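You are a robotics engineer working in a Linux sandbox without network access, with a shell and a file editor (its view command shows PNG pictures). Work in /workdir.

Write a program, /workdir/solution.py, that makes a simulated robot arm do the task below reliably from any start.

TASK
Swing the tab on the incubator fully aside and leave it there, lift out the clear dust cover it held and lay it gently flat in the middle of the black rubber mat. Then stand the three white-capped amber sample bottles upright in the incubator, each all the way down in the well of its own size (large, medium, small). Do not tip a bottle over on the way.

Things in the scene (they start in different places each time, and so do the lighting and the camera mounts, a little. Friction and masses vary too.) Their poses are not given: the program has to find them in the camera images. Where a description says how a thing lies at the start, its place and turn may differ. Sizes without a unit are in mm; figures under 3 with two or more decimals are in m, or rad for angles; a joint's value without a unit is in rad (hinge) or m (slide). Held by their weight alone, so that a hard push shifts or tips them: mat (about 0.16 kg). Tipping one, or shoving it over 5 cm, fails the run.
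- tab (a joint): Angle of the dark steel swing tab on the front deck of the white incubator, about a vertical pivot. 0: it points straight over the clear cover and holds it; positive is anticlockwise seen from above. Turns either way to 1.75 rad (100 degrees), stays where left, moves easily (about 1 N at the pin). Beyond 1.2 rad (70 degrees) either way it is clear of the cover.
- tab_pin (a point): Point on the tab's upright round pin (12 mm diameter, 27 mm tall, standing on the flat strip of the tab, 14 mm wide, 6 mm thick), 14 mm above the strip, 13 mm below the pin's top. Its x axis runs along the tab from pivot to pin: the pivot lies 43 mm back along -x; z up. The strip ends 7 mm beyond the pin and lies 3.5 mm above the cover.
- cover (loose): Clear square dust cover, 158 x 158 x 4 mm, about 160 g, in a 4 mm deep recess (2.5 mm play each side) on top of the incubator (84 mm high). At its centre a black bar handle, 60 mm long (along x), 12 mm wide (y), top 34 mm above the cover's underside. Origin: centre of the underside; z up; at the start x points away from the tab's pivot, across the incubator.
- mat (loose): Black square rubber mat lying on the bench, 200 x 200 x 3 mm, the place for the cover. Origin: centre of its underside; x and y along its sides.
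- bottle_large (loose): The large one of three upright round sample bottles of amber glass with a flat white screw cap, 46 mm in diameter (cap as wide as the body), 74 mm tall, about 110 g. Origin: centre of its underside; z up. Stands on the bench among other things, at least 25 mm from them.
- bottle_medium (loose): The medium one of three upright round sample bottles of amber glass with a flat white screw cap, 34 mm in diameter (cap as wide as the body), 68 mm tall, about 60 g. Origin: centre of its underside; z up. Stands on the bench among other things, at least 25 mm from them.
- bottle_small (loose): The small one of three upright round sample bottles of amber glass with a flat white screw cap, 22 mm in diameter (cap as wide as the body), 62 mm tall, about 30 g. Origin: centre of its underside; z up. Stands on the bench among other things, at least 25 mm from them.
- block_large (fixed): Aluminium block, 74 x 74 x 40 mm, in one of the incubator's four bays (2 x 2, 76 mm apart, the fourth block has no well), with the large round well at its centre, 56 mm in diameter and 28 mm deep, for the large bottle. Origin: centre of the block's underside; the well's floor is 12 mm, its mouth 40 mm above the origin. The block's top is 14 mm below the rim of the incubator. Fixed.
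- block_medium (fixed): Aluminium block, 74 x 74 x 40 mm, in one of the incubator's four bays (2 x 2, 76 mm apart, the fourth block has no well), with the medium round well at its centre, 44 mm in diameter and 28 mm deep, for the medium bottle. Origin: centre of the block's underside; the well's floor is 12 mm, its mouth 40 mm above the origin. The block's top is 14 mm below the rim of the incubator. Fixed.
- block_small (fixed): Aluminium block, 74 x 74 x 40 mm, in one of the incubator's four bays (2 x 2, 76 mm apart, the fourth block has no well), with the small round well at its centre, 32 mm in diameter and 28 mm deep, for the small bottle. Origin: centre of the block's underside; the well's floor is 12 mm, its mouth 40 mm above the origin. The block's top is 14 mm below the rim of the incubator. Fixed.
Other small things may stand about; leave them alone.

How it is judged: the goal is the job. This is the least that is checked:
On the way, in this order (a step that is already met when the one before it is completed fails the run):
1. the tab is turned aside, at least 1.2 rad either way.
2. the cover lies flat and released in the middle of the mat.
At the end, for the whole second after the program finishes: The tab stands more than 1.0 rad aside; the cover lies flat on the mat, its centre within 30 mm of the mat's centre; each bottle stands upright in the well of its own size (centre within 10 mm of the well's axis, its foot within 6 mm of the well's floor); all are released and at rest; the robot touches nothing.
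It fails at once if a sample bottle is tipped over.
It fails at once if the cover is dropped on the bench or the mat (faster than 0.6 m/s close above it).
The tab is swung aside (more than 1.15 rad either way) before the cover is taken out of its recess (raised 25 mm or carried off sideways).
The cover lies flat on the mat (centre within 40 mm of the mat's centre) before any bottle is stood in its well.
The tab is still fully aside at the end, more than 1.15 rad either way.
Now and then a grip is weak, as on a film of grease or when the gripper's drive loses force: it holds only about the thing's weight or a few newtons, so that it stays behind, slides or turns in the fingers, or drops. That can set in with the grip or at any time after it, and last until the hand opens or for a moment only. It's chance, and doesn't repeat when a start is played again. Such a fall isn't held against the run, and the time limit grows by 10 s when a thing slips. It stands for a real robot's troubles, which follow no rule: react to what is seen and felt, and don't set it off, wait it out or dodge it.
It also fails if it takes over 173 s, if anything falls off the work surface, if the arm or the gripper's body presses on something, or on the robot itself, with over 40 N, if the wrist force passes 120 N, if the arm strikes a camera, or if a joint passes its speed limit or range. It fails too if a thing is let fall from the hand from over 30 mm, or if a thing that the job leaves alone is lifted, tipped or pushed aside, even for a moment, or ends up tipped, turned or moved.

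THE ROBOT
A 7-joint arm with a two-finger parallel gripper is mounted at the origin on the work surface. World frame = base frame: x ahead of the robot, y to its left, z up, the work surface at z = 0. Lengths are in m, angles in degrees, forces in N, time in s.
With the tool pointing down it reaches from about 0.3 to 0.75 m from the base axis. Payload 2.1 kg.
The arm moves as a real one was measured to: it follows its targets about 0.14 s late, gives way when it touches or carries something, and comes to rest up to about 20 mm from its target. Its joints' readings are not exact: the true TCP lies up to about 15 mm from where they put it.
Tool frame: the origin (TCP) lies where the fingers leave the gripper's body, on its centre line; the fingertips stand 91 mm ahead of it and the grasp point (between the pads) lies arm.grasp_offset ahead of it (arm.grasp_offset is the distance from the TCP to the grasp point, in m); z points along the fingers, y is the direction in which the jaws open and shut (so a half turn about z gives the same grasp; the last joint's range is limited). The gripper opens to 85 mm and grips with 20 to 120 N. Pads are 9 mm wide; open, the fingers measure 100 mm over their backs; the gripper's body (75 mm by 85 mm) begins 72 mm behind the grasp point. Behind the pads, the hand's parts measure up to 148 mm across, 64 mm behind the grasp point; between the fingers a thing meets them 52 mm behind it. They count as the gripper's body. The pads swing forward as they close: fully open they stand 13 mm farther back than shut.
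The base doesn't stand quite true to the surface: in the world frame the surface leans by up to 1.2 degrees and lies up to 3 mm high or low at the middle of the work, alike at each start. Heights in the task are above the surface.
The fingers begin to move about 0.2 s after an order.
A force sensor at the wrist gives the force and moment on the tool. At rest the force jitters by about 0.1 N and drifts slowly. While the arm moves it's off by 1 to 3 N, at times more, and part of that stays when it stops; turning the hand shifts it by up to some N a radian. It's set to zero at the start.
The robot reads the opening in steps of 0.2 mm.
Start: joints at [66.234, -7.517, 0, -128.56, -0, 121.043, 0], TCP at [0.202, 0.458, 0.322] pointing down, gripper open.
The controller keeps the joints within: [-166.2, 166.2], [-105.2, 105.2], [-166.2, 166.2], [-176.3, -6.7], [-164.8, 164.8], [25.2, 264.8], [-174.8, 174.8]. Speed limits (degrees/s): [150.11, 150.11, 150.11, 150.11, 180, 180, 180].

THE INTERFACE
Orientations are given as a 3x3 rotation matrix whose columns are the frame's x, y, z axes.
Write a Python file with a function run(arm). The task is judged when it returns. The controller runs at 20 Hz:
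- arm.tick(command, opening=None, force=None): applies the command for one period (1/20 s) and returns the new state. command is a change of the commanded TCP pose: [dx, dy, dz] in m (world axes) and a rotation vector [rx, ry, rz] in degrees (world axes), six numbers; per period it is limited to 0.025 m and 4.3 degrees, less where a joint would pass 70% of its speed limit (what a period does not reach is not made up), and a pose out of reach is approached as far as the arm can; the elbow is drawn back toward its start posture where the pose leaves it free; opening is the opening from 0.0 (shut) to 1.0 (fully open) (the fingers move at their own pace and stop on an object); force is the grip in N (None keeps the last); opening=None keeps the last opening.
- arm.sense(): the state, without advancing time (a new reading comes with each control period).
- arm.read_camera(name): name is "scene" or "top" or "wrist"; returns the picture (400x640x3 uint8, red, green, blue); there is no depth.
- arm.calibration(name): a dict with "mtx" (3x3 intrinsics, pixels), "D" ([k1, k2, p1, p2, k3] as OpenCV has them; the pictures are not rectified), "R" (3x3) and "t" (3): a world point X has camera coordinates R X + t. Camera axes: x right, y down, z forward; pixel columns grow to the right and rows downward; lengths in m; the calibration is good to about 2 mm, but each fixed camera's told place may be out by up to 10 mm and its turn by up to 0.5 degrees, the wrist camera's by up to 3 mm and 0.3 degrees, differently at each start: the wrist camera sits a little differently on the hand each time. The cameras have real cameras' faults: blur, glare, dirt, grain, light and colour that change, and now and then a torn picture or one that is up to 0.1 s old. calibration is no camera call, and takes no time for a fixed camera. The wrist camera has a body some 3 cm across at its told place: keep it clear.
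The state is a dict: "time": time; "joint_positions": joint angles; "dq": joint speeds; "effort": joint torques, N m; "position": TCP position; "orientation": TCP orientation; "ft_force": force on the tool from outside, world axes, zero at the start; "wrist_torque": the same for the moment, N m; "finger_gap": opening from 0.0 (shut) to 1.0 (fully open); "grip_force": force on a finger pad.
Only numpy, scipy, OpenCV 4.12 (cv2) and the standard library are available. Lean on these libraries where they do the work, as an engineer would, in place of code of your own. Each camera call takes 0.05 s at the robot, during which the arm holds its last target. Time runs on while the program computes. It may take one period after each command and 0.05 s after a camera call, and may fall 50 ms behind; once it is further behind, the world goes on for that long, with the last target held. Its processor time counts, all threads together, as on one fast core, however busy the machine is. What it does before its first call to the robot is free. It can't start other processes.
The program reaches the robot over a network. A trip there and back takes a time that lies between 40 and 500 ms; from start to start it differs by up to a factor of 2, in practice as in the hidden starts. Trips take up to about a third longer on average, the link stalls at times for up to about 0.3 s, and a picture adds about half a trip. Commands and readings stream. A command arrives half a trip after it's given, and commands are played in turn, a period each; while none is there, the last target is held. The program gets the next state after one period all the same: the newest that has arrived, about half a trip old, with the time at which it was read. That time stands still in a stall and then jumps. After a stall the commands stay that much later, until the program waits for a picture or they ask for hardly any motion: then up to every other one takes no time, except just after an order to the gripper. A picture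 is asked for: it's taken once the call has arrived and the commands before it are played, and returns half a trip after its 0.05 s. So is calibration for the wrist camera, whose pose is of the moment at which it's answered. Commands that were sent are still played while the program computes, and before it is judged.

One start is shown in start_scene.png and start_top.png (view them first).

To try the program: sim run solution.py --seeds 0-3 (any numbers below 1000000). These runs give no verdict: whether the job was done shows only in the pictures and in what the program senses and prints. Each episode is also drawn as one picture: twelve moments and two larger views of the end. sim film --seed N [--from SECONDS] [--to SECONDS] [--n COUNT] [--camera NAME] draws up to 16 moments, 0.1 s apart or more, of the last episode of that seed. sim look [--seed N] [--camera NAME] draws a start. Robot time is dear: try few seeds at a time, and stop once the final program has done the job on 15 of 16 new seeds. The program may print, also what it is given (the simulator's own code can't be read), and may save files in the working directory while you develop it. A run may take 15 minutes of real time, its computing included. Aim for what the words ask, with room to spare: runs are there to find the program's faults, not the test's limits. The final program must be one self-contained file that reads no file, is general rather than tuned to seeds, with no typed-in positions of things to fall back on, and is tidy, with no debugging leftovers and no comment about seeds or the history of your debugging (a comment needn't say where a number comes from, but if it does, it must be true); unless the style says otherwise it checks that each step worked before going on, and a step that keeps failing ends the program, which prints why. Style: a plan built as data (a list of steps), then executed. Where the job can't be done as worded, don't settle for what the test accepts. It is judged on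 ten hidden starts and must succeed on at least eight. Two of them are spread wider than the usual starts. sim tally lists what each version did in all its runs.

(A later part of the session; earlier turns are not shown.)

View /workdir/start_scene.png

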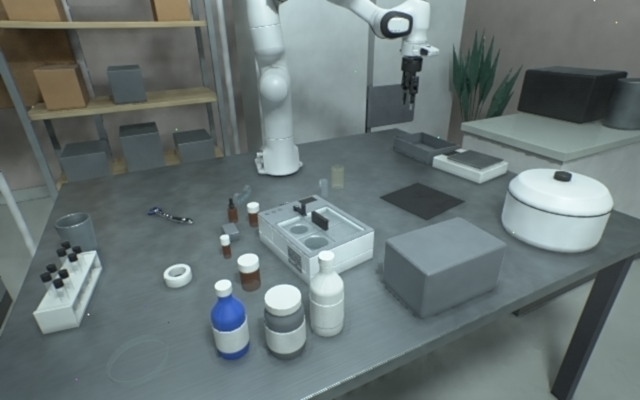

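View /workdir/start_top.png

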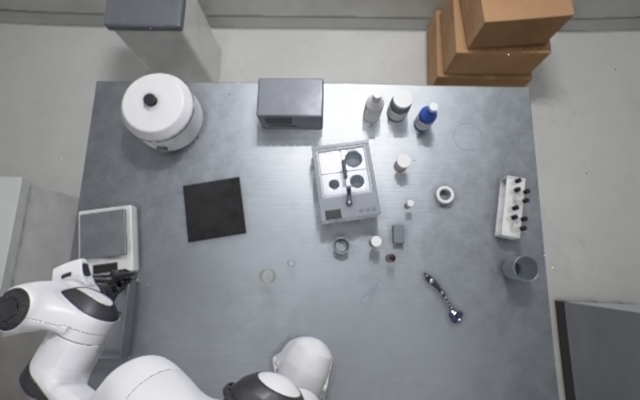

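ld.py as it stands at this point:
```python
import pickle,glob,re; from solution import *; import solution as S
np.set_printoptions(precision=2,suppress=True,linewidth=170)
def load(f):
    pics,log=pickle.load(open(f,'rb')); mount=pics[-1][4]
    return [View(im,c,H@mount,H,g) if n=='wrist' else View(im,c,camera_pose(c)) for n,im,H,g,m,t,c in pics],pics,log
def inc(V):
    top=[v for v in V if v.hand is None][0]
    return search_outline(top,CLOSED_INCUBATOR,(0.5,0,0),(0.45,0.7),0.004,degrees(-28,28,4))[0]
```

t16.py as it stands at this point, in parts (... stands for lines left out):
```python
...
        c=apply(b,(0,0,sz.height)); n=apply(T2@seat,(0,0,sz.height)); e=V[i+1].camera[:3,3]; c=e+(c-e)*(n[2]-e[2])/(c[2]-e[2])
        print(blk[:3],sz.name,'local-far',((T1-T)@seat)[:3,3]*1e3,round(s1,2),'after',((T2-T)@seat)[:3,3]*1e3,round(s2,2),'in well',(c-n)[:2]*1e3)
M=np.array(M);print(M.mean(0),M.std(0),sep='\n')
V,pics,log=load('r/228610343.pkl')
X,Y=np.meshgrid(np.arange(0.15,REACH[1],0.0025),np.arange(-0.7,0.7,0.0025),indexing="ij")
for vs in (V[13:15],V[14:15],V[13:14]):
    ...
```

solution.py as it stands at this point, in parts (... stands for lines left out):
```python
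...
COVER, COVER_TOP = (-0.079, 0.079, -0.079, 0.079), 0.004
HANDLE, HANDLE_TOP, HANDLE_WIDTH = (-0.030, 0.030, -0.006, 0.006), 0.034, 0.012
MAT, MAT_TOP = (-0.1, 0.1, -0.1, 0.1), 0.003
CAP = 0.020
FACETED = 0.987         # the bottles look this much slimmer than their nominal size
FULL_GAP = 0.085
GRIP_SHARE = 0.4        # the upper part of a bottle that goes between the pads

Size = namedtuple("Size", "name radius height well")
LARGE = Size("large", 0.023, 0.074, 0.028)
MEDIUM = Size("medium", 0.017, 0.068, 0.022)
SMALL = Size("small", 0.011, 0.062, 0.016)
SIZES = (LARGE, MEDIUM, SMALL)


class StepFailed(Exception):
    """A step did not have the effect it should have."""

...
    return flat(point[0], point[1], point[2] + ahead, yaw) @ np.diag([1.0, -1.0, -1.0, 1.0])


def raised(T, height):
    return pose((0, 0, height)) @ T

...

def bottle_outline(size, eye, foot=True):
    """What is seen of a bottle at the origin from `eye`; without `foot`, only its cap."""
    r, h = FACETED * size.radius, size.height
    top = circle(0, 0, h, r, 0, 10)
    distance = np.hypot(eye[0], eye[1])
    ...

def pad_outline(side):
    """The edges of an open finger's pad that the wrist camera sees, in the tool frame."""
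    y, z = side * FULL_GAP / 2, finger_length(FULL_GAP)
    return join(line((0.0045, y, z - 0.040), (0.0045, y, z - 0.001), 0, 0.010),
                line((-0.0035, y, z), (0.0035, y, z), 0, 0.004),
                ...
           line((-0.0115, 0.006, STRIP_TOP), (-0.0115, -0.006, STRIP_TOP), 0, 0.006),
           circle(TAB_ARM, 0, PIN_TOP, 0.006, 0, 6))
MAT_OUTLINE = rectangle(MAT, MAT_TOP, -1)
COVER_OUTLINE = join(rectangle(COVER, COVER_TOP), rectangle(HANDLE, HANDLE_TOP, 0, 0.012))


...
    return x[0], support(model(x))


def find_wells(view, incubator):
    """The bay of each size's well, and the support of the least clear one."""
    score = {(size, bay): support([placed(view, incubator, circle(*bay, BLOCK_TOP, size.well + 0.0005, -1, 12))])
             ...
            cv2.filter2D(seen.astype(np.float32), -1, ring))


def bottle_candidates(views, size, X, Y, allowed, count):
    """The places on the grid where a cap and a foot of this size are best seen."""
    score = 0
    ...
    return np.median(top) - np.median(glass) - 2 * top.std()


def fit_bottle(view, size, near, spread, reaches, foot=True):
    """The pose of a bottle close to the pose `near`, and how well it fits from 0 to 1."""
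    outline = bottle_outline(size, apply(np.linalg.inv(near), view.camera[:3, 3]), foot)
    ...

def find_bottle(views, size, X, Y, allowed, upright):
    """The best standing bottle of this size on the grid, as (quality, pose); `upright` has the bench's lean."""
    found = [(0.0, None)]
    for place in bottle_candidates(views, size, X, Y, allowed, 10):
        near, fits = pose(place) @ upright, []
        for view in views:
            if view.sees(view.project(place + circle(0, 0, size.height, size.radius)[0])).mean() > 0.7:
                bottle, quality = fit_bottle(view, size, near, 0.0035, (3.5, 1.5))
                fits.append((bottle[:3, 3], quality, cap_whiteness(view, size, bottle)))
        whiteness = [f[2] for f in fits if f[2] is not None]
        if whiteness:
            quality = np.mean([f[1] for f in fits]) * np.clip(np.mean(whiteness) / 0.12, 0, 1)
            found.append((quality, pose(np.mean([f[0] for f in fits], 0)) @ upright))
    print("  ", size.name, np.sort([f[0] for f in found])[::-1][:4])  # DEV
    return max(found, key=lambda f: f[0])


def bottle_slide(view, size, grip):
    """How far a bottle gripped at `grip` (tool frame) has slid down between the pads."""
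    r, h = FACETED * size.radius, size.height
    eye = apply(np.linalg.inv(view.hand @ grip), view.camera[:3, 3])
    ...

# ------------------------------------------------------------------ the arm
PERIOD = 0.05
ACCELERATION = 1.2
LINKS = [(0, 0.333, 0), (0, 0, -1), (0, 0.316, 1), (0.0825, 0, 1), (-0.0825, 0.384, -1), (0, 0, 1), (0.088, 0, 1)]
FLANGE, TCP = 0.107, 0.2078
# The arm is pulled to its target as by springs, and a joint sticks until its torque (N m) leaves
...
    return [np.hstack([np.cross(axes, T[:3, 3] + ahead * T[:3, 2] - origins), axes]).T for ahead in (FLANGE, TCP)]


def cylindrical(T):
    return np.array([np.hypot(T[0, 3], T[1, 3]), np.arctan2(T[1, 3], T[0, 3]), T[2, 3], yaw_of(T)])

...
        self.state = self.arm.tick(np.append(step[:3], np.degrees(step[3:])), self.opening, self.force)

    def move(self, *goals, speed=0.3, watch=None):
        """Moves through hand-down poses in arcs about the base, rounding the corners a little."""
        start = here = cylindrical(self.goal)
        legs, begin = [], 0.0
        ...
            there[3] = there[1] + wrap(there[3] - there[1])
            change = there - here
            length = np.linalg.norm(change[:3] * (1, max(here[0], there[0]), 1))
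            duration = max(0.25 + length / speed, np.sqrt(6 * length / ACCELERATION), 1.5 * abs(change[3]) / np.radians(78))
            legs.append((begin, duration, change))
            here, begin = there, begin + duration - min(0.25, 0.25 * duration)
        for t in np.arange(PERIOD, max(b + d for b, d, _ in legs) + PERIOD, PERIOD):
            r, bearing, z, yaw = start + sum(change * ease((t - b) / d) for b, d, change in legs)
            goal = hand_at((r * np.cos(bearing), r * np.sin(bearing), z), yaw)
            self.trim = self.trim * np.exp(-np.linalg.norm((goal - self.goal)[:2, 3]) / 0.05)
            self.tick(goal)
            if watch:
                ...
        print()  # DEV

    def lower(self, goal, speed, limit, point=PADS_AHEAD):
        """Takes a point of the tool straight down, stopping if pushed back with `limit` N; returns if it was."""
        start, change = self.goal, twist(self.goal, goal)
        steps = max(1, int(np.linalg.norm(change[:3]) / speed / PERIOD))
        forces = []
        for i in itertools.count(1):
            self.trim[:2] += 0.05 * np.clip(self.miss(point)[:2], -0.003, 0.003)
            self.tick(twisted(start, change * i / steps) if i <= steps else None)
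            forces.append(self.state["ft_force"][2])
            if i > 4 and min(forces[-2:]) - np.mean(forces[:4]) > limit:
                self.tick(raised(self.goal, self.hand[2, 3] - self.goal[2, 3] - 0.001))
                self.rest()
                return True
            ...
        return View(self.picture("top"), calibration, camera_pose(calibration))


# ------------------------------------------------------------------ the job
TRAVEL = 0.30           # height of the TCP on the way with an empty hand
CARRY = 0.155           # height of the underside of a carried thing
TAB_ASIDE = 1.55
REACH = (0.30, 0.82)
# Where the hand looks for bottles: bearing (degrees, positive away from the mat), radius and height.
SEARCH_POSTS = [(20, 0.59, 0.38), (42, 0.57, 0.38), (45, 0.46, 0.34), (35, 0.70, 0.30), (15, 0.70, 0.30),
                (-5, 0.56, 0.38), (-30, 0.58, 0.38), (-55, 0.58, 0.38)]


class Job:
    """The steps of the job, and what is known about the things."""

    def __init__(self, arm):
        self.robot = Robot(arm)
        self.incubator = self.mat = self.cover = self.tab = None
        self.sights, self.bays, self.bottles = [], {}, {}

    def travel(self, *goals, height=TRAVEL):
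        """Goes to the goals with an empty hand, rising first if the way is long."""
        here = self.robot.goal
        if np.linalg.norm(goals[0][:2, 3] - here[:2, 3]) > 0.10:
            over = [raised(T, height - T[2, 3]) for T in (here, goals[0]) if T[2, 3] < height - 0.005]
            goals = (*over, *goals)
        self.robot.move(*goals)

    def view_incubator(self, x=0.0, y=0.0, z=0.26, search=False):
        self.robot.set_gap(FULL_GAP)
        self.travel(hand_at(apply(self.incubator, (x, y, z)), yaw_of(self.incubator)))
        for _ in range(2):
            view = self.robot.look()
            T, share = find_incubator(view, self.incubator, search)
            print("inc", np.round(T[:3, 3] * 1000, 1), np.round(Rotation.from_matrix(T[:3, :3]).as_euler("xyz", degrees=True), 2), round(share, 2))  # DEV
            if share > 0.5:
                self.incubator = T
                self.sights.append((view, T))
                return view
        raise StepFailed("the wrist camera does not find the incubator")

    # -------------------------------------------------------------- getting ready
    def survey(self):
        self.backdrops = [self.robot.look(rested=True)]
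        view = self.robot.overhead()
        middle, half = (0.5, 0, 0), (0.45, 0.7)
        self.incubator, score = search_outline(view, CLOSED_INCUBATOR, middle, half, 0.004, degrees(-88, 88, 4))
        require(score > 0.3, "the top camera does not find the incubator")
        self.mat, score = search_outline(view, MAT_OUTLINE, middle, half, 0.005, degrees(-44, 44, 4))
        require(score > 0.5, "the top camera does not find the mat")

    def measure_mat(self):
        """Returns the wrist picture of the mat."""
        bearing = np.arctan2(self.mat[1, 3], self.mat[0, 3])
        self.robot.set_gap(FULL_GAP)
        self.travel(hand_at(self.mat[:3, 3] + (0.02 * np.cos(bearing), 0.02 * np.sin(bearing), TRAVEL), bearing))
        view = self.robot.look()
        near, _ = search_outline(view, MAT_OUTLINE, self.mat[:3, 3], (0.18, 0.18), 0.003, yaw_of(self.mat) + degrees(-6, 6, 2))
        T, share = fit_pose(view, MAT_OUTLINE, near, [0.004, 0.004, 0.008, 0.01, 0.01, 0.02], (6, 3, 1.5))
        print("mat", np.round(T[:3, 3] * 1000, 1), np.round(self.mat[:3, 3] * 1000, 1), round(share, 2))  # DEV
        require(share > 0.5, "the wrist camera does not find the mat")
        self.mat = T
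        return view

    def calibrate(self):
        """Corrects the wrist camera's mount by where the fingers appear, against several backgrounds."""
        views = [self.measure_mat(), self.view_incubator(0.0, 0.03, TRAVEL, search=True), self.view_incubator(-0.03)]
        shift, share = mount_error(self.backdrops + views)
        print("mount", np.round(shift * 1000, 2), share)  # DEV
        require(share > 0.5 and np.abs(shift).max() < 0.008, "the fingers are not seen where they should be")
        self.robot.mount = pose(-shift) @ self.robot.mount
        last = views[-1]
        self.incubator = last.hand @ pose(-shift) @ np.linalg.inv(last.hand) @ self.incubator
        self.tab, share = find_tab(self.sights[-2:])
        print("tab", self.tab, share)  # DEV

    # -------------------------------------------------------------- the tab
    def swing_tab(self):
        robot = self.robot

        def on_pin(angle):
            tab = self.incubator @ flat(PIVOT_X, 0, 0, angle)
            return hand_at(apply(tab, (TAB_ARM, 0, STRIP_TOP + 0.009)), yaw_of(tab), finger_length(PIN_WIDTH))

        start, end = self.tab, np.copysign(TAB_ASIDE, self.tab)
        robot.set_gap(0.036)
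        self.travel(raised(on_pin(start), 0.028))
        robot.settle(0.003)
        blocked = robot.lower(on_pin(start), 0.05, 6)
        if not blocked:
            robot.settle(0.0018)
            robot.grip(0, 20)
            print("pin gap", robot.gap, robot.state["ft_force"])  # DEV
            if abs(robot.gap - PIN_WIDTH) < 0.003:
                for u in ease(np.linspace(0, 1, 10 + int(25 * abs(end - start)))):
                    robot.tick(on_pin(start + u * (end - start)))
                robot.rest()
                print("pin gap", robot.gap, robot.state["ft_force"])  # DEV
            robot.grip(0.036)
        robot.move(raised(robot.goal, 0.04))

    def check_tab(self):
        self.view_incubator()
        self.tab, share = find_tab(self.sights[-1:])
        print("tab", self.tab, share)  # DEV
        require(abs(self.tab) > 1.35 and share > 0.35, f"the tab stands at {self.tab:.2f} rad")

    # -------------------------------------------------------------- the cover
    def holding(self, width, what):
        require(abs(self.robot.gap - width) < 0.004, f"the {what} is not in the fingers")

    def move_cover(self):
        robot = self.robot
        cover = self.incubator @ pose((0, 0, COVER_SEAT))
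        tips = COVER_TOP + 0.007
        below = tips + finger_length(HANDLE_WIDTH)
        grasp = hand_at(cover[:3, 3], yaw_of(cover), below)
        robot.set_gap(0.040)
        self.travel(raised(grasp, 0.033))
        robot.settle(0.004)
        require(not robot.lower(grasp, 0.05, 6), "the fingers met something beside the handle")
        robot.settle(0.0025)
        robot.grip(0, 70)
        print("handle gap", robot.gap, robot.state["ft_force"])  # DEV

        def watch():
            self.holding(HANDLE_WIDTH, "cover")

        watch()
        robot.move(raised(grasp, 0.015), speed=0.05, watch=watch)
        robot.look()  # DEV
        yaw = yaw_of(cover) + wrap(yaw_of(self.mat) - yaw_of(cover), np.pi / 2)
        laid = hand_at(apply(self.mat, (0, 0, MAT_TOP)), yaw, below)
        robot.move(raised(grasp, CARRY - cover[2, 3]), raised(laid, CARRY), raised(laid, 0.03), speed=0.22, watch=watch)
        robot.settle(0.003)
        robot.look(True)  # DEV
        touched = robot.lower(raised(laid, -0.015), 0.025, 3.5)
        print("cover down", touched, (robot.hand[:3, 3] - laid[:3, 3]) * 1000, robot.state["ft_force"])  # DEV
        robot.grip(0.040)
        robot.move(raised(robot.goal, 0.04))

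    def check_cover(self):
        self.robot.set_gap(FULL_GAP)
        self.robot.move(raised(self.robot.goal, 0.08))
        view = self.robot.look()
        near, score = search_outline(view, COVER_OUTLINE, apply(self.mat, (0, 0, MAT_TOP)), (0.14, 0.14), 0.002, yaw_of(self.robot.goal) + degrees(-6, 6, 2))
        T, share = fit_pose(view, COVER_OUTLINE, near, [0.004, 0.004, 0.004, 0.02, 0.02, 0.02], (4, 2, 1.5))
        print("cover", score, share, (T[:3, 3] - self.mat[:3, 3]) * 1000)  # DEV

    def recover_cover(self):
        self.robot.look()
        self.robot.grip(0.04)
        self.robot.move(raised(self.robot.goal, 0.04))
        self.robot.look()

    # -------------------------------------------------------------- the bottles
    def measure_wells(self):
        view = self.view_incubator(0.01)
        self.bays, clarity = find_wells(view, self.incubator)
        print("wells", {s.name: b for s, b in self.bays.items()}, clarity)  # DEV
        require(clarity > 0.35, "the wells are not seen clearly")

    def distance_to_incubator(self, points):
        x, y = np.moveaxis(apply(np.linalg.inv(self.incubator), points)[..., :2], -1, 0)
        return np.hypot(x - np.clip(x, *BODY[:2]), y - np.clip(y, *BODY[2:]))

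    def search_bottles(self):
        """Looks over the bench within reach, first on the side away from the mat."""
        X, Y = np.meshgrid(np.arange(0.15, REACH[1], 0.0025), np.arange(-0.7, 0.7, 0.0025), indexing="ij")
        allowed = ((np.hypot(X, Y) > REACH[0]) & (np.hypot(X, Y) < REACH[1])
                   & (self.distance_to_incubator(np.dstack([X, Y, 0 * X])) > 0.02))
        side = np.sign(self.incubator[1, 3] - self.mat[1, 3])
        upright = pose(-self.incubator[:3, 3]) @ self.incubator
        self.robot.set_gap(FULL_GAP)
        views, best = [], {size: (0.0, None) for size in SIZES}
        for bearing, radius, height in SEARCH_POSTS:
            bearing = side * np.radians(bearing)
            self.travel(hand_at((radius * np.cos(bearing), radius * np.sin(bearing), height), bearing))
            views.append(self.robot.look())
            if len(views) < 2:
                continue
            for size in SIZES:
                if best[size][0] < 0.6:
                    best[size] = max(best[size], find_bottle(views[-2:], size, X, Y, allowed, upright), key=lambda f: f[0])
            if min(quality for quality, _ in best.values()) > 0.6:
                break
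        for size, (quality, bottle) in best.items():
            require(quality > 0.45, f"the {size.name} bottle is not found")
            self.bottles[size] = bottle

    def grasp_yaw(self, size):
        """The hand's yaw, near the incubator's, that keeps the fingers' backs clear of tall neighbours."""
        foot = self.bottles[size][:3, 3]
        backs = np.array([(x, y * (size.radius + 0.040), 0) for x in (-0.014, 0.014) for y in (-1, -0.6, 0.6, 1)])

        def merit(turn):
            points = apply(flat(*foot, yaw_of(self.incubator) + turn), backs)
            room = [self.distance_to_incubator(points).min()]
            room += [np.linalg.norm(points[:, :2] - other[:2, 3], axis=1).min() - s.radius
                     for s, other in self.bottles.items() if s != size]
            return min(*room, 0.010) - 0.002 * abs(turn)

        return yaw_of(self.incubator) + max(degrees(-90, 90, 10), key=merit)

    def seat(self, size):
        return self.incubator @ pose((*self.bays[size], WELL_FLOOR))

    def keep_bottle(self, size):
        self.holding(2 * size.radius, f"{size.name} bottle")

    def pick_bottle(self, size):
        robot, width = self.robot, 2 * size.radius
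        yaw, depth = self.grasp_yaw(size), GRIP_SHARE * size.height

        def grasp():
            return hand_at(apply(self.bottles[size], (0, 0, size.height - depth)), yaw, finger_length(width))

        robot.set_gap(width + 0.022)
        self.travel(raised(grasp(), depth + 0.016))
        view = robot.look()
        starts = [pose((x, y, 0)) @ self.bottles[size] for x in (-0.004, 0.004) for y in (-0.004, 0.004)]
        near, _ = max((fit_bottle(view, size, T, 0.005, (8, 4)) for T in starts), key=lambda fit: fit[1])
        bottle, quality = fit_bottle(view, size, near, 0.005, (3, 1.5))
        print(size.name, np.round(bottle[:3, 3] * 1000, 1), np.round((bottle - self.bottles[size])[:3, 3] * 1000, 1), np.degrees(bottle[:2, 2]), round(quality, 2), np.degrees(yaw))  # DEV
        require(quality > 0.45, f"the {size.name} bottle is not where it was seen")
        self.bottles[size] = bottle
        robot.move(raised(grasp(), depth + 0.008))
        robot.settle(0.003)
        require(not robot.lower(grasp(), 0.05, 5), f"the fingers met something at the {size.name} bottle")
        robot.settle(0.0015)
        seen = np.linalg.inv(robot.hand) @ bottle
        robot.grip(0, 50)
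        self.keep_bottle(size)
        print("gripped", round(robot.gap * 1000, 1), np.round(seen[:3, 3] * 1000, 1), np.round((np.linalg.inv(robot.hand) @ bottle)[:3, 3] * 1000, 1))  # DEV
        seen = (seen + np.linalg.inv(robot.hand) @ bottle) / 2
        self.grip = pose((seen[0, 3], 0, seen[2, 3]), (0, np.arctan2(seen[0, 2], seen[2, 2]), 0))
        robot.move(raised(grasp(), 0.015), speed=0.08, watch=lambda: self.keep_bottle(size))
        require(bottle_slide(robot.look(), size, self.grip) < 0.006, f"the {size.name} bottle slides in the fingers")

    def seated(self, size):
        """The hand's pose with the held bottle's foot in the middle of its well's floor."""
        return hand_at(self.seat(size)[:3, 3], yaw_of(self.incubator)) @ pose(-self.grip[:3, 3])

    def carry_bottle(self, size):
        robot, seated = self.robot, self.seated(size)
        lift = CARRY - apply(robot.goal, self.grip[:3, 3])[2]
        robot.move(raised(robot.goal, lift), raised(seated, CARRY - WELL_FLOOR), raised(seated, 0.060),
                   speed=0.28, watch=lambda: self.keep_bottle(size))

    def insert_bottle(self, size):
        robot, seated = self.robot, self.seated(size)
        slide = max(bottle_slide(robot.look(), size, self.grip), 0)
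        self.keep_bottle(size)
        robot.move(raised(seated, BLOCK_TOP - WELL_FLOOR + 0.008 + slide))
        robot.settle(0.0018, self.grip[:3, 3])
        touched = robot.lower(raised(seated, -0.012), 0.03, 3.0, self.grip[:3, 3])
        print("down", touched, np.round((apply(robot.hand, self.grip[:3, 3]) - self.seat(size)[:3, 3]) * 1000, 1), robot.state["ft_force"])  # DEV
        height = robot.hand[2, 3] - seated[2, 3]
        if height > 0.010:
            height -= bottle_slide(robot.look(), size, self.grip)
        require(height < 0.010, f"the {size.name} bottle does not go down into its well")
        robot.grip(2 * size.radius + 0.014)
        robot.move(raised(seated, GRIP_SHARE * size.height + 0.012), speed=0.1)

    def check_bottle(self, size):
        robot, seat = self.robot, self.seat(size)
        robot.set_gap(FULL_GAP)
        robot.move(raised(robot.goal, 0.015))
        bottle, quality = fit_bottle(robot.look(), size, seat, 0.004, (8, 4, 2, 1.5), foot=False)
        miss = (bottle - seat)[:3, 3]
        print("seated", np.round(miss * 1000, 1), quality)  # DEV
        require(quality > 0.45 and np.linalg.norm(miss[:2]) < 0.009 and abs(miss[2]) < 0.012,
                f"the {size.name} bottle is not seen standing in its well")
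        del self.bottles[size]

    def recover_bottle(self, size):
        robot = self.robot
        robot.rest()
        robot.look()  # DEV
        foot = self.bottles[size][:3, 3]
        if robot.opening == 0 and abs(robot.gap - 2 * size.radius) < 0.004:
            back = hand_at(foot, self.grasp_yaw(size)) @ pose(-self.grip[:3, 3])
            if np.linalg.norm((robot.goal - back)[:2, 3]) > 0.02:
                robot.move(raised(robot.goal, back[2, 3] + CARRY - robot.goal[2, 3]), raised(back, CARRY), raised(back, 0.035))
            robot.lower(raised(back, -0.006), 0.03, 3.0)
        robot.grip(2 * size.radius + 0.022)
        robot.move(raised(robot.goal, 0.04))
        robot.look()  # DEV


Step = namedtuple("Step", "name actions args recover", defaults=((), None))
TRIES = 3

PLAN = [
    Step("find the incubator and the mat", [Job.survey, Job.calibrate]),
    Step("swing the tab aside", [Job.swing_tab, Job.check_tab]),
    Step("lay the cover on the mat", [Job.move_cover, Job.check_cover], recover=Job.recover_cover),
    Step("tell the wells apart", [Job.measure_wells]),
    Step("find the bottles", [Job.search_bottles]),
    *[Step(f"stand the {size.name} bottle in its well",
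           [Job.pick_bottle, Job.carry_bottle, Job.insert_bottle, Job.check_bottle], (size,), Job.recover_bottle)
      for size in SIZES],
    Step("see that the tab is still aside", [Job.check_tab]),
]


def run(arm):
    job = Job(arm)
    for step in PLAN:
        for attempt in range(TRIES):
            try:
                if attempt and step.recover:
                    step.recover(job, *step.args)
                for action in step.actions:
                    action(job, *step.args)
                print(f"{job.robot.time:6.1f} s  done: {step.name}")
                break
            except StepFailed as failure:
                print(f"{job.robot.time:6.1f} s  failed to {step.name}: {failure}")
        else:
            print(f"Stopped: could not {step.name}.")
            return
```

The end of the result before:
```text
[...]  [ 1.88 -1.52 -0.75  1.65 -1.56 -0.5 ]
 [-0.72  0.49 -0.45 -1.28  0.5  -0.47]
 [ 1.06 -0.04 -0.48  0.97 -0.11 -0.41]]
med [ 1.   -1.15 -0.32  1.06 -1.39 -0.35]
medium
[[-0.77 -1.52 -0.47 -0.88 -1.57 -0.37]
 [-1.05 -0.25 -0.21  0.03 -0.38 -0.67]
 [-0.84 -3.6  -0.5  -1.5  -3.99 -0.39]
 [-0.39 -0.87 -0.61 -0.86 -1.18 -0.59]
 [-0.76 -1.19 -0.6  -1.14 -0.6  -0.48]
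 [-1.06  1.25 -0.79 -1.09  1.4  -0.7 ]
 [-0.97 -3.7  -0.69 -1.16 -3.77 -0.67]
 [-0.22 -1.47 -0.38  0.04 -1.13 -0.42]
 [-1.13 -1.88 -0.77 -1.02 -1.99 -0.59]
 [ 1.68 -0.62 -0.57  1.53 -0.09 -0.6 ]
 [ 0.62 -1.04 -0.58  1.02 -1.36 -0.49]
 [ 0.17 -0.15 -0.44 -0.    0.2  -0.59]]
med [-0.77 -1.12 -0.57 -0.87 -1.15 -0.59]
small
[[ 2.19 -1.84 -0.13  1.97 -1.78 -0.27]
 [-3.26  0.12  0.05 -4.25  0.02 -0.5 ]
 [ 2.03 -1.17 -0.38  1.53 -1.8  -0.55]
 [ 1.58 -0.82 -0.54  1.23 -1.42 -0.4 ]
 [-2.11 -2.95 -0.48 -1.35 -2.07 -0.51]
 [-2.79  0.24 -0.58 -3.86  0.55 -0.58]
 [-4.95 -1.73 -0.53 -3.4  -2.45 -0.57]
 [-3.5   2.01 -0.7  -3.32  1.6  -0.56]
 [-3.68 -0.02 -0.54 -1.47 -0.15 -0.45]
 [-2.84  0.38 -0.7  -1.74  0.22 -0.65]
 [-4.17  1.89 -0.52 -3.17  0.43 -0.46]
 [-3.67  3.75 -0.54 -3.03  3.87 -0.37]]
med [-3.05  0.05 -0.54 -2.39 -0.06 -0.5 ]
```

```bash
cd /workdir; python - <<'E'
s=open('solution.py').read()
def between(a,b,new):
    global s
    i=s.index(a); j=s.index(b,i) if b else len(s); s=s[:i]+new+s[j:]
def rep(a,b):
    global s
    assert a in s,a
    s=s.replace(a,b)
between('CAP = 0.020','class StepFailed','''CAP = 0.020
FULL_GAP = 0.085
PAD_FACE, PAD_END = 0.043, 0.0775       # where the open pads appear in the tool frame: y and z
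GRIP_SHARE = 0.4                        # the upper part of a bottle that goes between the pads

# `outline` is the radius that a bottle's edges show in the pictures, `well` the radius of its well.
Size = namedtuple("Size", "name radius outline height well")
SIZES = (Size("large", 0.023, 0.02265, 0.074, 0.028),
         Size("medium", 0.017, 0.01645, 0.068, 0.022),
         Size("small", 0.011, 0.0105, 0.062, 0.016))


''')
s=s.replace('FACETED * size.radius','size.outline')
rep('y, z = side * FULL_GAP / 2, finger_length(FULL_GAP)','y, z = side * PAD_FACE, PAD_END')
rep('''def raised(T, height):''','''def backed_off(hand, distance):
    return hand @ pose((0, 0, -distance))


def tilt_of(T):
    """The angle between a frame's z axis and the vertical."""
    return np.arccos(min(abs(T[2, 2]), 1.0))


def apart(a, b):
    """The distance between two frames, seen from above."""
    return np.linalg.norm((a - b)[:2, 3])


def raised(T, height):''')
rep('COVER_OUTLINE = join(rectangle(COVER, COVER_TOP), rectangle(HANDLE, HANDLE_TOP, 0, 0.012))','''COVER_EDGE = rectangle(COVER, COVER_TOP)
HANDLE_EDGE = rectangle(HANDLE, HANDLE_TOP, 0, 0.012)
COVER_OUTLINE = join(COVER_EDGE, HANDLE_EDGE)
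DARK_BAR = rectangle((-0.033, 0.033, -0.008, 0.008), 0.02, -1, 0.012)''')
rep('''def find_wells(''','''def fit_cover(view, near):
    """The pose of the cover close to the pose `near`, and how well both its edge and its handle fit."""
    T, share = fit_pose(view, COVER_OUTLINE, near, [0.005, 0.005, 0.01, 0.08, 0.08, 0.05], (9, 5, 2.5, 1.5))
    return T, share * min(support([placed(view, T, part)]) for part in (COVER_EDGE, HANDLE_EDGE)) ** 0.5


def find_cover(view, place, yaw):
    """The cover somewhere about `place`: on the bench, on the incubator or leaning between the two."""
    fits = []
    for z, outline, leans in ((MAT_TOP, COVER_OUTLINE, [(0, 0)]), (RIM, COVER_OUTLINE, [(0, 0)]),
                              (RIM, DARK_BAR, [(0, 0), (0.2, 0), (-0.2, 0), (0, 0.2), (0, -0.2)]),
                              (RIM / 2, DARK_BAR, [(0.55, 0), (-0.55, 0), (0.35, 0), (-0.35, 0), (0, 0.55), (0, -0.55)])):
        level, _ = search_outline(view, outline, (*place[:2], z), (0.2, 0.2), 0.0025, yaw + degrees(-45, 45, 3))
        for lean in leans:
            fits.append(fit_cover(view, level @ pose((0, 0, 0.02), (*lean, 0)) @ pose((0, 0, -0.02))))
    return max(fits, key=lambda fit: fit[1])


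def find_wells(''')
between('def bottle_candidates','def fit_bottle','''def bottle_candidates(views, size, X, Y, allowed):
    """The places on the grid where a cap and a foot of this size may be, the likeliest first."""
    score = 0
    for z, weight in ((size.height, 0.65), (0.0, 0.35)):
        match, seen = np.sum([roundness(v, X, Y, z, size.outline) for v in views], 0)
        score = score + weight * cv2.dilate(match / np.maximum(seen, 0.8), np.ones((3, 3)))
    score = cv2.GaussianBlur(score, (0, 0), 1) * allowed
    peaks = np.argwhere((score == cv2.dilate(score, np.ones((9, 9)))) & (score > 0.05))
    return [np.array([X[p], Y[p], 0.0]) for p in sorted(map(tuple, peaks), key=lambda p: -score[p])[:24]]


def cap_doubt(view, size, bottle):
    """How unlike a white cap the top looks: uneven, dull for this picture, or no brighter than the glass."""
    eye = apply(np.linalg.inv(bottle), view.camera[:3, 3])
    top = np.concatenate([circle(0, 0, size.height, k * size.radius, 0, 2)[0] for k in (0.2, 0.7)])
    glass = circle(0, 0, (size.height - CAP) / 2, size.radius, 0, 2, np.arctan2(eye[1], eye[0]) - 0.6, 1.2)[0]
    top, glass = (view.sample(view.tone, view.project(apply(bottle, points))) for points in (top, glass))
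    leads = np.median(top) - np.array([np.median(view.tone[view.clear > 0][::50]), np.median(glass)])
    return 2 * max(top.std() - 0.02, 0) + 0.5 * np.maximum(0.1 - leads, 0).sum()


''')
between('    found = [(0.0, None)]','def bottle_slide','''    found = [(0.0, None)]
    for place in bottle_candidates(views, size, X, Y, allowed):
        near, feet, qualities = pose(place) @ upright, [], []
        for view in views:
            if view.sees(view.project(place + circle(0, 0, size.height, size.radius)[0])).mean() > 0.7:
                bottle, quality = fit_bottle(view, size, near, 0.0035, (3.5, 1.5))
                feet.append(bottle[:3, 3])
                qualities.append(quality - cap_doubt(view, size, bottle))
        if feet:
            found.append((np.mean(qualities), pose(np.mean(feet, 0)) @ upright))
            if found[-1][0] > 0.75:
                break
    print("  ", size.name, np.sort([f[0] for f in found])[::-1][:4])  # DEV
    return max(found, key=lambda f: f[0])


''')
between('def cylindrical','def ease','''def cylindrical(hand):
    """A hand pose as radius, bearing, height, yaw and the tilt from pointing down (x, y)."""
    tilt = np.cross((0, 0, -1), hand[:3, 2]) / np.sinc(tilt_of(hand) / np.pi)
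    x, y, z = hand[:3, 3]
    return np.array([np.hypot(x, y), np.arctan2(y, x), z, yaw_of(pose(rotvec=-tilt) @ hand), *tilt[:2]])


def cartesian(r, bearing, z, yaw, tilt_x, tilt_y):
    return pose((r * np.cos(bearing), r * np.sin(bearing), z), (tilt_x, tilt_y, 0)) @ hand_at((0, 0, 0), yaw)


''')
rep('through hand-down poses in arcs','through poses in arcs')
rep('1.5 * abs(change[3]) / np.radians(78))','1.5 * np.linalg.norm(change[3:]) / TURN_RATE)')
rep('ACCELERATION = 1.2\n','ACCELERATION, TURN_RATE = 1.2, np.radians(78)\n')
rep('''            r, bearing, z, yaw = start + sum(change * ease((t - b) / d) for b, d, change in legs)
            goal = hand_at((r * np.cos(bearing), r * np.sin(bearing), z), yaw)
            self.trim = self.trim * np.exp(-np.linalg.norm((goal - self.goal)[:2, 3]) / 0.05)''','''            goal = cartesian(*start + sum(change * ease((t - b) / d) for b, d, change in legs))
            self.trim = self.trim * np.exp(-apart(goal, self.goal) / 0.05)''')
rep('''        """Takes a point of the tool straight down, stopping''','''        """Takes a point of the tool down a straight line, stopping''')
rep('''        forces = []
        for i in itertools.count(1):
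            self.trim[:2] += 0.05 * np.clip(self.miss(point)[:2], -0.003, 0.003)''','''        way, forces = start[:3, 2], []
        for i in itertools.count(1):
            miss = self.miss(point)
            self.trim[:3] += 0.05 * np.clip(miss - way * (miss @ way), -0.003, 0.003)''')
rep('''self.tick(raised(self.goal, self.hand[2, 3] - self.goal[2, 3] - 0.001))''','''self.tick(backed_off(self.goal, miss @ way - 0.001))''')
between('# ------------------------------------------------------------------ the job',None,'''# ------------------------------------------------------------------ the job
TRAVEL = 0.30           # height of the TCP on the way with an empty hand
CARRY = 0.155           # height of the underside of a carried thing
TRIAL_LIFT = 0.015      # a thing is lifted this far to see that the grip holds
TAB_ASIDE = 1.55
PIN_GRIP, BOTTLE_GRIP, COVER_GRIP, FIRM_GRIP = 20, 50, 70, 110
HANDLE_GAP = 0.040
COVER_BELOW = COVER_TOP + 0.007 + finger_length(HANDLE_WIDTH)     # from the TCP to the held cover's underside
REACH = (0.30, 0.82)
# Where the hand looks for bottles: bearing (degrees, positive away from the mat), radius and height.
SEARCH_POSTS = [(20, 0.59, 0.38), (42, 0.57, 0.38), (38, 0.70, 0.30), (18, 0.70, 0.30), (25, 0.48, 0.34),
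                (50, 0.46, 0.34), (-5, 0.56, 0.38), (-30, 0.58, 0.38), (-55, 0.58, 0.38)]


class Job:
    """The parts of the job, and what is known about the things."""

    def __init__(self, arm):
        self.robot = Robot(arm)
        self.incubator = self.mat = self.cover = None       # poses
        self.tab = None                                     # angle
        self.bays, self.bottles = {}, {}                    # by size: the well's place, the pose on the bench
        self.grip = None                                    # the held bottle's pose in the tool frame
        self.weak_grips = set()                             # the things on which the grip has gone weak
        self.gripped_again = set()

    # -------------------------------------------------------------- shared motions
    def travel(self, goal):
        """Goes to a pose with an empty hand, rising first unless it is near."""
        here, over = self.robot.goal, []
        if apart(goal, here) > 0.10:
            over = [raised(T, TRAVEL - T[2, 3]) for T in (here, goal) if T[2, 3] < TRAVEL - 0.005]
        self.robot.move(*over, goal)

    def look_down(self, place, yaw):
        self.robot.set_gap(FULL_GAP)
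        self.travel(hand_at(place, yaw))
        return self.robot.look()

    def view_incubator(self, x=0.0, y=0.0, z=0.26, search=False):
        """Measures the incubator from above it; returns the picture and the pose."""
        for _ in range(2):
            view = self.look_down(apply(self.incubator, (x, y, z)), yaw_of(self.incubator))
            T, share = find_incubator(view, self.incubator, search)
            print("inc", np.round(T[:3, 3] * 1000, 1), round(share, 2))  # DEV
            if share > 0.5:
                self.incubator = T
                return view, T
        raise StepFailed("the wrist camera does not find the incubator")

    def holds(self, width):
        return self.robot.opening == 0 and abs(self.robot.gap - width) < 0.004

    def watcher(self, thing, width):
        """A check that the thing is still held; it squeezes harder when the grip is felt to weaken."""
        def watch():
            require(self.holds(width), f"the {thing} is not in the fingers")
            if self.robot.force < FIRM_GRIP and self.robot.state["grip_force"] < 0.82 * self.robot.force:
                print(f"{self.robot.time:6.1f} s  the grip on the {thing} is weak")
                self.weak_grips.add(thing)
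                self.robot.set_gap(0, FIRM_GRIP)
        return watch

    def trial_lift(self, thing, width):
        """Lifts the thing a little. A weak grip is given up once, in favour of a fresh one."""
        watch = self.watcher(thing, width)
        self.robot.move(raised(self.robot.goal, TRIAL_LIFT), speed=0.06, watch=watch)
        self.robot.rest()
        watch()
        if thing in self.weak_grips - self.gripped_again:
            self.gripped_again.add(thing)
            raise StepFailed(f"the {thing} is held too weakly to be carried")

    def let_go(self, gap, distance):
        self.robot.grip(gap)
        self.robot.move(backed_off(self.robot.goal, distance), speed=0.12)

    # -------------------------------------------------------------- getting ready
    def survey(self):
        """Finds the incubator and the mat, and corrects the wrist camera's mount by where the fingers appear."""
        robot = self.robot
        first = robot.look(rested=True)
        view = robot.overhead()
        middle, half = (0.5, 0, 0), (0.45, 0.7)
        self.incubator, score = search_outline(view, CLOSED_INCUBATOR, middle, half, 0.004, degrees(-88, 88, 4))
        require(score > 0.3, "the top camera does not find the incubator")
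        self.mat, score = search_outline(view, MAT_OUTLINE, middle, half, 0.005, degrees(-44, 44, 4))
        require(score > 0.5, "the top camera does not find the mat")
        views = [first, self.view_mat()]
        sights = [self.view_incubator(0.0, 0.03, TRAVEL, search=True), self.view_incubator(-0.03)]
        self.tab, _ = find_tab(sights)
        views += [view for view, _ in sights]
        shift, share = mount_error(views)
        print("mount", np.round(shift * 1000, 2), share, "tab", self.tab, _)  # DEV
        require(share > 0.5 and np.abs(shift).max() < 0.008, "the fingers are not seen where they should be")
        robot.mount = pose(-shift) @ robot.mount
        self.mat = views[1].hand @ pose(-shift) @ np.linalg.inv(views[1].hand) @ self.mat
        self.incubator = views[-1].hand @ pose(-shift) @ np.linalg.inv(views[-1].hand) @ self.incubator

    def view_mat(self):
        bearing = np.arctan2(self.mat[1, 3], self.mat[0, 3])
        view = self.look_down(self.mat[:3, 3] + (0.02 * np.cos(bearing), 0.02 * np.sin(bearing), TRAVEL), bearing)
        yaws = yaw_of(self.mat) + degrees(-6, 6, 2)
        near, _ = search_outline(view, MAT_OUTLINE, self.mat[:3, 3], (0.18, 0.18), 0.003, yaws)
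        self.mat, share = fit_pose(view, MAT_OUTLINE, near, [0.004, 0.004, 0.008, 0.01, 0.01, 0.02], (6, 3, 1.5))
        print("mat", np.round(self.mat[:3, 3] * 1000, 1), round(share, 2))  # DEV
        require(share > 0.5, "the wrist camera does not find the mat")
        return view

    # -------------------------------------------------------------- the tab
    def swing_tab(self):
        """Takes the pin and leads it round the pivot to the nearer side, turning the hand with it."""
        robot = self.robot

        def on_pin(angle):
            tab = self.incubator @ flat(PIVOT_X, 0, 0, angle)
            return hand_at(apply(tab, (TAB_ARM, 0, STRIP_TOP + 0.009)), yaw_of(tab), finger_length(PIN_WIDTH))

        start, end = self.tab, np.copysign(TAB_ASIDE, self.tab)
        robot.set_gap(HANDLE_GAP)
        self.travel(raised(on_pin(start), 0.028))
        robot.settle(0.003)
        require(not robot.lower(on_pin(start), 0.05, 6), "the fingers met something beside the pin")
        robot.settle(0.0018)
        robot.grip(0, PIN_GRIP)
        require(self.holds(PIN_WIDTH), "the pin is not in the fingers")
        for u in ease(np.linspace(0, 1, 10 + int(25 * abs(end - start)))):
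            robot.tick(on_pin(start + u * (end - start)))
        robot.rest()
        self.let_go(HANDLE_GAP, 0.04)

    def tab_is_aside(self):
        self.tab, clarity = find_tab([self.view_incubator()])
        print("tab", self.tab, clarity)  # DEV
        self.cover = self.cover if self.cover is not None else self.incubator @ pose((0, 0, COVER_SEAT))
        return abs(self.tab) > 1.35 and clarity > 0.4

    def check_tab(self):
        require(self.tab_is_aside(), f"the tab is not seen aside but at {self.tab:.2f} rad")

    def recover_tab(self):
        if self.robot.gap < FULL_GAP - 0.005:
            self.let_go(HANDLE_GAP, 0.04)
        return self.tab_is_aside()

    # -------------------------------------------------------------- the cover
    def cover_grasp(self):
        if tilt_of(self.cover) < 0.07:
            return hand_at(self.cover[:3, 3], yaw_of(self.cover), COVER_BELOW)
        return self.cover @ hand_at((0, 0, 0), 0, COVER_BELOW)

    def pick_cover(self):
        robot, grasp = self.robot, self.cover_grasp()
        robot.set_gap(HANDLE_GAP)
        self.travel(backed_off(grasp, 0.036))
        robot.settle(0.004)
        require(not robot.lower(grasp, 0.05, 6), "the fingers met something beside the handle")
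        robot.settle(0.0025)
        robot.grip(0, COVER_GRIP)
        self.trial_lift("cover", HANDLE_WIDTH)

    def lay_cover(self):
        robot, watch = self.robot, self.watcher("cover", HANDLE_WIDTH)
        yaw = yaw_of(self.cover) + wrap(yaw_of(self.mat) - yaw_of(self.cover), np.pi / 2)
        laid = hand_at(apply(self.mat, (0, 0, MAT_TOP)), yaw, COVER_BELOW)
        lifted = raised(robot.goal, CARRY + 0.08 * tilt_of(robot.goal) - TRIAL_LIFT - self.cover[2, 3])
        robot.move(lifted, raised(laid, CARRY), raised(laid, 0.035), speed=0.22, watch=watch)
        robot.settle(0.005)
        watch()
        touched = robot.lower(raised(laid, -0.018), 0.025, 3.0)
        print("cover down", touched, (robot.hand[:3, 3] - laid[:3, 3]) * 1000, robot.state["ft_force"])  # DEV
        self.let_go(HANDLE_GAP, 0.04)
        self.cover = flat(*laid[:2, 3], self.mat[2, 3] + MAT_TOP, yaw)

    def cover_is_on_mat(self):
        """Measures the cover where it is expected, or else looks for it round about."""
        view = self.look_down(self.cover[:3, 3] + (0, 0, 0.21), yaw_of(self.cover))
        cover, quality = fit_cover(view, self.cover)
        for step in (0.0, 0.06, -0.06):
            if quality < 0.5:
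                view = self.look_down((*apply(self.cover, (0.04, step, 0))[:2], 0.34), yaw_of(self.cover))
                cover, quality = find_cover(view, self.cover[:3, 3], yaw_of(self.cover))
                print("cover search", quality, cover[:3, 3] * 1000, np.degrees(tilt_of(cover)))  # DEV
                if quality > 0.3:
                    view = self.look_down(cover[:3, 3] + (0, 0, 0.22), yaw_of(cover))
                    cover, quality = fit_cover(view, cover)
        print("cover", quality, (cover - self.mat)[:3, 3] * 1000, np.degrees(tilt_of(cover)))  # DEV
        require(quality > 0.4, "the cover is not seen")
        self.cover = cover
        return apart(cover, self.mat) < 0.015 and tilt_of(cover) < 0.1 and cover[2, 3] - self.mat[2, 3] < 0.02

    def check_cover(self):
        require(self.cover_is_on_mat(), "the cover does not lie flat in the middle of the mat")

    def recover_cover(self):
        robot = self.robot
        robot.rest()
        if self.holds(HANDLE_WIDTH):
            robot.lower(raised(self.cover_grasp(), -0.005), 0.025, 3.0)
        elif robot.opening == 0 and apart(robot.goal, self.cover_grasp()) > 0.03:
            self.cover = flat(*robot.hand[:2, 3], self.cover[2, 3], yaw_of(robot.hand))
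        if robot.opening < 1:
            self.let_go(HANDLE_GAP, 0.04)
        return self.cover_is_on_mat()

    # -------------------------------------------------------------- the bottles
    def measure_wells(self):
        self.bays, clarity = find_wells(*self.view_incubator(0.01))
        print("wells", {s.name: b for s, b in self.bays.items()}, clarity)  # DEV
        require(clarity > 0.35, "the wells are not seen clearly")

    def distance_to_incubator(self, points):
        x, y = np.moveaxis(apply(np.linalg.inv(self.incubator), points)[..., :2], -1, 0)
        return np.hypot(x - np.clip(x, *BODY[:2]), y - np.clip(y, *BODY[2:]))

    def search_bottles(self, sizes=SIZES):
        """Looks over the bench within reach, first on the side away from the mat."""
        X, Y = np.meshgrid(np.arange(0.15, REACH[1], 0.0025), np.arange(-0.7, 0.7, 0.0025), indexing="ij")
        allowed = ((np.hypot(X, Y) > REACH[0]) & (np.hypot(X, Y) < REACH[1])
                   & (self.distance_to_incubator(np.dstack([X, Y, 0 * X])) > 0.02))
        side = np.sign(self.incubator[1, 3] - self.mat[1, 3])
        upright = pose(-self.incubator[:3, 3]) @ self.incubator
        views, best = [], {size: (0.0, None) for size in sizes}
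        for bearing, radius, height in SEARCH_POSTS:
            missing = [size for size in sizes if best[size][0] < 0.65]
            if not missing:
                break
            bearing = side * np.radians(bearing)
            views.append(self.look_down((radius * np.cos(bearing), radius * np.sin(bearing), height), bearing))
            for size in missing if len(views) > 1 else []:
                best[size] = max(best[size], find_bottle(views[-2:], size, X, Y, allowed, upright), key=lambda f: f[0])
        for size, (quality, bottle) in best.items():
            require(quality > 0.57, f"the {size.name} bottle is not found standing on the bench")
            self.bottles[size] = bottle

    def grasp_yaw(self, size):
        """The hand's yaw, near the incubator's, that keeps the fingers' backs clear of tall neighbours."""
        foot = self.bottles[size][:3, 3]
        backs = np.array([(x, y * (size.radius + 0.040), 0) for x in (-0.014, 0.014) for y in (-1, -0.6, 0.6, 1)])

        def merit(turn):
            points = apply(flat(*foot, yaw_of(self.incubator) + turn), backs)
            room = [self.distance_to_incubator(points).min()]
            room += [np.linalg.norm(points[:, :2] - other[:2, 3], axis=1).min() - s.radius
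                     for s, other in self.bottles.items() if s != size]
            return min(*room, 0.010) - 0.002 * abs(turn)

        return yaw_of(self.incubator) + max(degrees(-90, 90, 10), key=merit)

    def pick_bottle(self, size):
        robot, thing, width = self.robot, f"{size.name} bottle", 2 * size.radius
        yaw, depth = self.grasp_yaw(size), GRIP_SHARE * size.height

        def grasp_of(bottle):
            return hand_at(apply(bottle, (0, 0, size.height - depth)), yaw, finger_length(width))

        expected = self.bottles.pop(size)
        robot.set_gap(width + 0.022)
        self.travel(raised(grasp_of(expected), depth + 0.018))
        view = robot.look()
        starts = [pose((x, y, 0)) @ expected for x in (-0.004, 0.004) for y in (-0.004, 0.004)]
        near, _ = max((fit_bottle(view, size, T, 0.005, (8, 4)) for T in starts), key=lambda fit: fit[1])
        bottle, quality = fit_bottle(view, size, near, 0.005, (3, 1.5))
        print(size.name, np.round(bottle[:3, 3] * 1000, 1), np.round((bottle - expected)[:3, 3] * 1000, 1), np.degrees(bottle[:2, 2]), round(quality, 2), np.degrees(yaw - yaw_of(self.incubator)).round())  # DEV
        require(quality > 0.5, f"the {thing} does not stand where it was seen")
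        self.bottles[size], grasp = bottle, grasp_of(bottle)
        robot.move(raised(grasp, depth + 0.008))
        robot.settle(0.003)
        require(not robot.lower(grasp, 0.05, 5), f"the fingers met something beside the {thing}")
        robot.settle(0.0015)
        before = robot.hand
        robot.grip(0, BOTTLE_GRIP)
        # The pads centre the bottle and set it straight in the jaws' direction, but not across it.
        seen = np.linalg.inv(twisted(before, twist(before, robot.hand) / 2)) @ bottle
        self.grip = pose((seen[0, 3], 0, seen[2, 3]), (0, np.arctan2(seen[0, 2], seen[2, 2]), 0))
        print("gripped", round(robot.gap * 1000, 1), np.round(seen[:3, 3] * 1000, 1))  # DEV
        self.trial_lift(thing, width)
        require(bottle_slide(robot.look(rested=True), size, self.grip) < 0.007, f"the {thing} slides in the fingers")

    def seat(self, size):
        return self.incubator @ pose((*self.bays[size], WELL_FLOOR))

    def seated(self, size):
        """The hand's pose with the held bottle's foot in the middle of its well's floor."""
        return hand_at(self.seat(size)[:3, 3], yaw_of(self.incubator)) @ pose(-self.grip[:3, 3])

    def carry_bottle(self, size, hand, height):
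        """Carries the held bottle high over everything, to `height` above the pose `hand`."""
        over = [raised(T, CARRY - apply(T, self.grip[:3, 3])[2]) for T in (self.robot.goal, hand)]
        self.robot.move(*over, raised(hand, height), speed=0.28, watch=self.watcher(f"{size.name} bottle", 2 * size.radius))

    def insert_bottle(self, size):
        robot, foot = self.robot, self.grip[:3, 3]
        self.carry_bottle(size, self.seated(size), 0.062)
        view = robot.look()
        require(self.holds(2 * size.radius), f"the {size.name} bottle is not in the fingers")
        T, share = fit_pose(view, INCUBATOR, self.incubator, [0.002] * 3 + [0.005] * 3, (4, 2, 1.5))
        print("local", (T - self.incubator)[:3, 3] * 1000, share)  # DEV
        if share > 0.6:
            self.incubator = T
        seated, slide = self.seated(size), max(bottle_slide(view, size, self.grip), 0)
        robot.move(raised(seated, BLOCK_TOP - WELL_FLOOR + 0.008 + slide))
        robot.settle(0.002, foot)
        touched = robot.lower(raised(seated, -0.012), 0.03, 3.0, foot)
        print("down", touched, np.round((apply(robot.hand, self.grip[:3, 3]) - self.seat(size)[:3, 3]) * 1000, 1), robot.state["ft_force"])  # DEV
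        height = robot.hand[2, 3] - seated[2, 3]
        if height > 0.010:
            height -= bottle_slide(robot.look(), size, self.grip)
        require(height < 0.010, f"the {size.name} bottle does not go down into its well")
        robot.grip(2 * size.radius + 0.014)
        del self.bottles[size]
        robot.move(raised(seated, GRIP_SHARE * size.height + 0.015), speed=0.1)

    def stands_in_well(self, view, size):
        seat = self.seat(size)
        bottle, quality = fit_bottle(view, size, seat, 0.004, (8, 4, 2, 1.5), foot=False)
        print("seated", np.round((bottle - seat)[:3, 3] * 1000, 1), quality)  # DEV
        return quality > 0.5 and apart(bottle, seat) < 0.009 and abs(bottle[2, 3] - seat[2, 3]) < 0.012

    def check_bottle(self, size):
        view = self.look_down(self.robot.goal[:3, 3] + (0, 0, 0.015), yaw_of(self.incubator))
        require(self.stands_in_well(view, size), f"the {size.name} bottle is not seen standing in its well")

    def recover_bottle(self, size):
        """Puts a bottle that is still held back where it stood, and looks for one that is lost."""
        robot, width = self.robot, 2 * size.radius
        robot.rest()
        home = self.bottles.get(size)
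        at_home = home is not None and apart(robot.goal, home) < 0.03
        if self.holds(width):
            back = hand_at(home[:3, 3], self.grasp_yaw(size)) @ pose(-self.grip[:3, 3])
            if not at_home:
                self.carry_bottle(size, back, 0.035)
                robot.settle(0.003)
            robot.lower(raised(back, -0.006), 0.03, 3.0)
            at_home = True
        if robot.opening < 1:
            self.let_go(width + 0.016, 0.045)
        if at_home:
            return False
        self.bottles.pop(size, None)
        if self.stands_in_well(self.view_incubator(0.02)[0], size):
            return True
        self.search_bottles([size])
        return False

    def check_all(self):
        """From above the incubator, where the hand then stays."""
        self.check_tab()
        view = self.robot.look(rested=True)
        for size in SIZES:
            require(self.stands_in_well(view, size), f"the {size.name} bottle is not seen standing in its well")


# A step's actions are run in turn and raise StepFailed if something is amiss. Before another try,
# `recover` frees the hand and looks again; it returns True if the step's aim turns out to be met.
Step = namedtuple("Step", "name actions recover args", defaults=(None, ()))
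TRIES = 4

PLAN = [
    Step("find the incubator and the mat", [Job.survey]),
    Step("swing the tab aside", [Job.swing_tab, Job.check_tab], Job.recover_tab),
    Step("lay the cover on the mat", [Job.pick_cover, Job.lay_cover, Job.check_cover], Job.recover_cover),
    Step("tell the wells apart", [Job.measure_wells]),
    Step("find the bottles", [Job.search_bottles]),
    *[Step(f"stand the {size.name} bottle in its well",
           [Job.pick_bottle, Job.insert_bottle, Job.check_bottle], Job.recover_bottle, (size,)) for size in SIZES],
    Step("see that all is in place", [Job.check_all]),
]


def execute(job, step):
    """Tries a step a few times; returns why it failed in the end, or None."""
    why = None
    for attempt in range(TRIES):
        try:
            if not (attempt and step.recover and step.recover(job, *step.args)):
                for action in step.actions:
                    action(job, *step.args)
            return None
        except StepFailed as failure:
            why = str(failure)
            print(f"{job.robot.time:6.1f} s  failed to {step.name}: {why}")
    return why


def run(arm):
    job = Job(arm)
    for step in PLAN:
        why = execute(job, step)
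        if why:
            print(f"Stopped: could not {step.name}: {why}.")
            return
        print(f"{job.robot.time:6.1f} s  done: {step.name}")
''')
rep('''        self.cover = self.cover if self.cover is not None else self.incubator @ pose((0, 0, COVER_SEAT))
''','')
rep('''    def cover_grasp(self):
''','''    def cover_grasp(self):
        """The hand's pose on the handle. Until it has been seen elsewhere, the cover lies in its recess."""
        if self.cover is None:
            self.cover = self.incubator @ pose((0, 0, COVER_SEAT))
''')
open('solution.py','w').write(s)
E
sed -i 's/FACETED/1/' t*.py
cat > t18.py <<'E'
from ld import *
import time
V,pics,log=load('r/228610343.pkl'); T=inc(V); T,_=find_incubator(V[3],T,True); up=pose(-T[:3,3])@T
X,Y=np.meshgrid(np.arange(0.15,REACH[1],0.0025),np.arange(-0.7,0.7,0.0025),indexing="ij")
j=Job.__new__(Job); j.incubator=T
allowed=(np.hypot(X,Y)>0.3)&(np.hypot(X,Y)<0.82)&(j.distance_to_incubator(np.dstack([X,Y,0*X]))>0.02)
for a in range(10,15):
    t=time.process_time(); q,b=find_bottle(V[a:a+2],SIZES[2],X,Y,allowed,up); print(a,q,b is not None and b[:3,3],time.process_time()-t)
for i in (5,8,9):
    t=time.process_time(); c,q=find_cover(V[i],V[i].hand[:3,3],yaw_of(V[i].hand)); print(i,q,c[:3,3],np.degrees(tilt_of(c)),time.process_time()-t)
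h=pose((0.5,0.1,0.2),(0.3,-0.2,0))@hand_at((0,0,0),0.4); print(cylindrical(h),np.abs(cartesian(*cylindrical(h))-h).max())
E
python t18.py
```

```text
   small [0.44 0.41 0.41 0.37]
10 0.44307994413166407 [ 0.48 -0.33  0.  ] 1.5812828639999998
   small [0.51 0.43 0.4  0.39]
11 0.513700171985698 [ 0.48 -0.33  0.  ] 1.1297317279999994
   small [0.72 0.46 0.45 0.37]
12 0.7215599460755471 [ 0.62 -0.35  0.  ] 0.9827078790000003
   small [0.73 0.46 0.45 0.38]
13 0.7276594065932902 [ 0.62 -0.36  0.  ] 0.9493176100000005
   small [ 0.78  0.07  0.   -0.04]
14 0.7778365651531995 [ 0.62 -0.36  0.  ] 0.690882062
5 0.8416136981391256 [0.55 0.   0.08] 3.1425459607768156 0.6050655620000001
8 0.8385169289142939 [ 0.56  0.41 -0.  ] 1.9555388785931638 0.492315391
9 0.5270680866819271 [ 0.57 -0.02  0.01] 5.094748054495832 0.5202078730000004
[ 0.51  0.2   0.2   0.4   0.3  -0.2 ] 1.1102230246251565e-16
```

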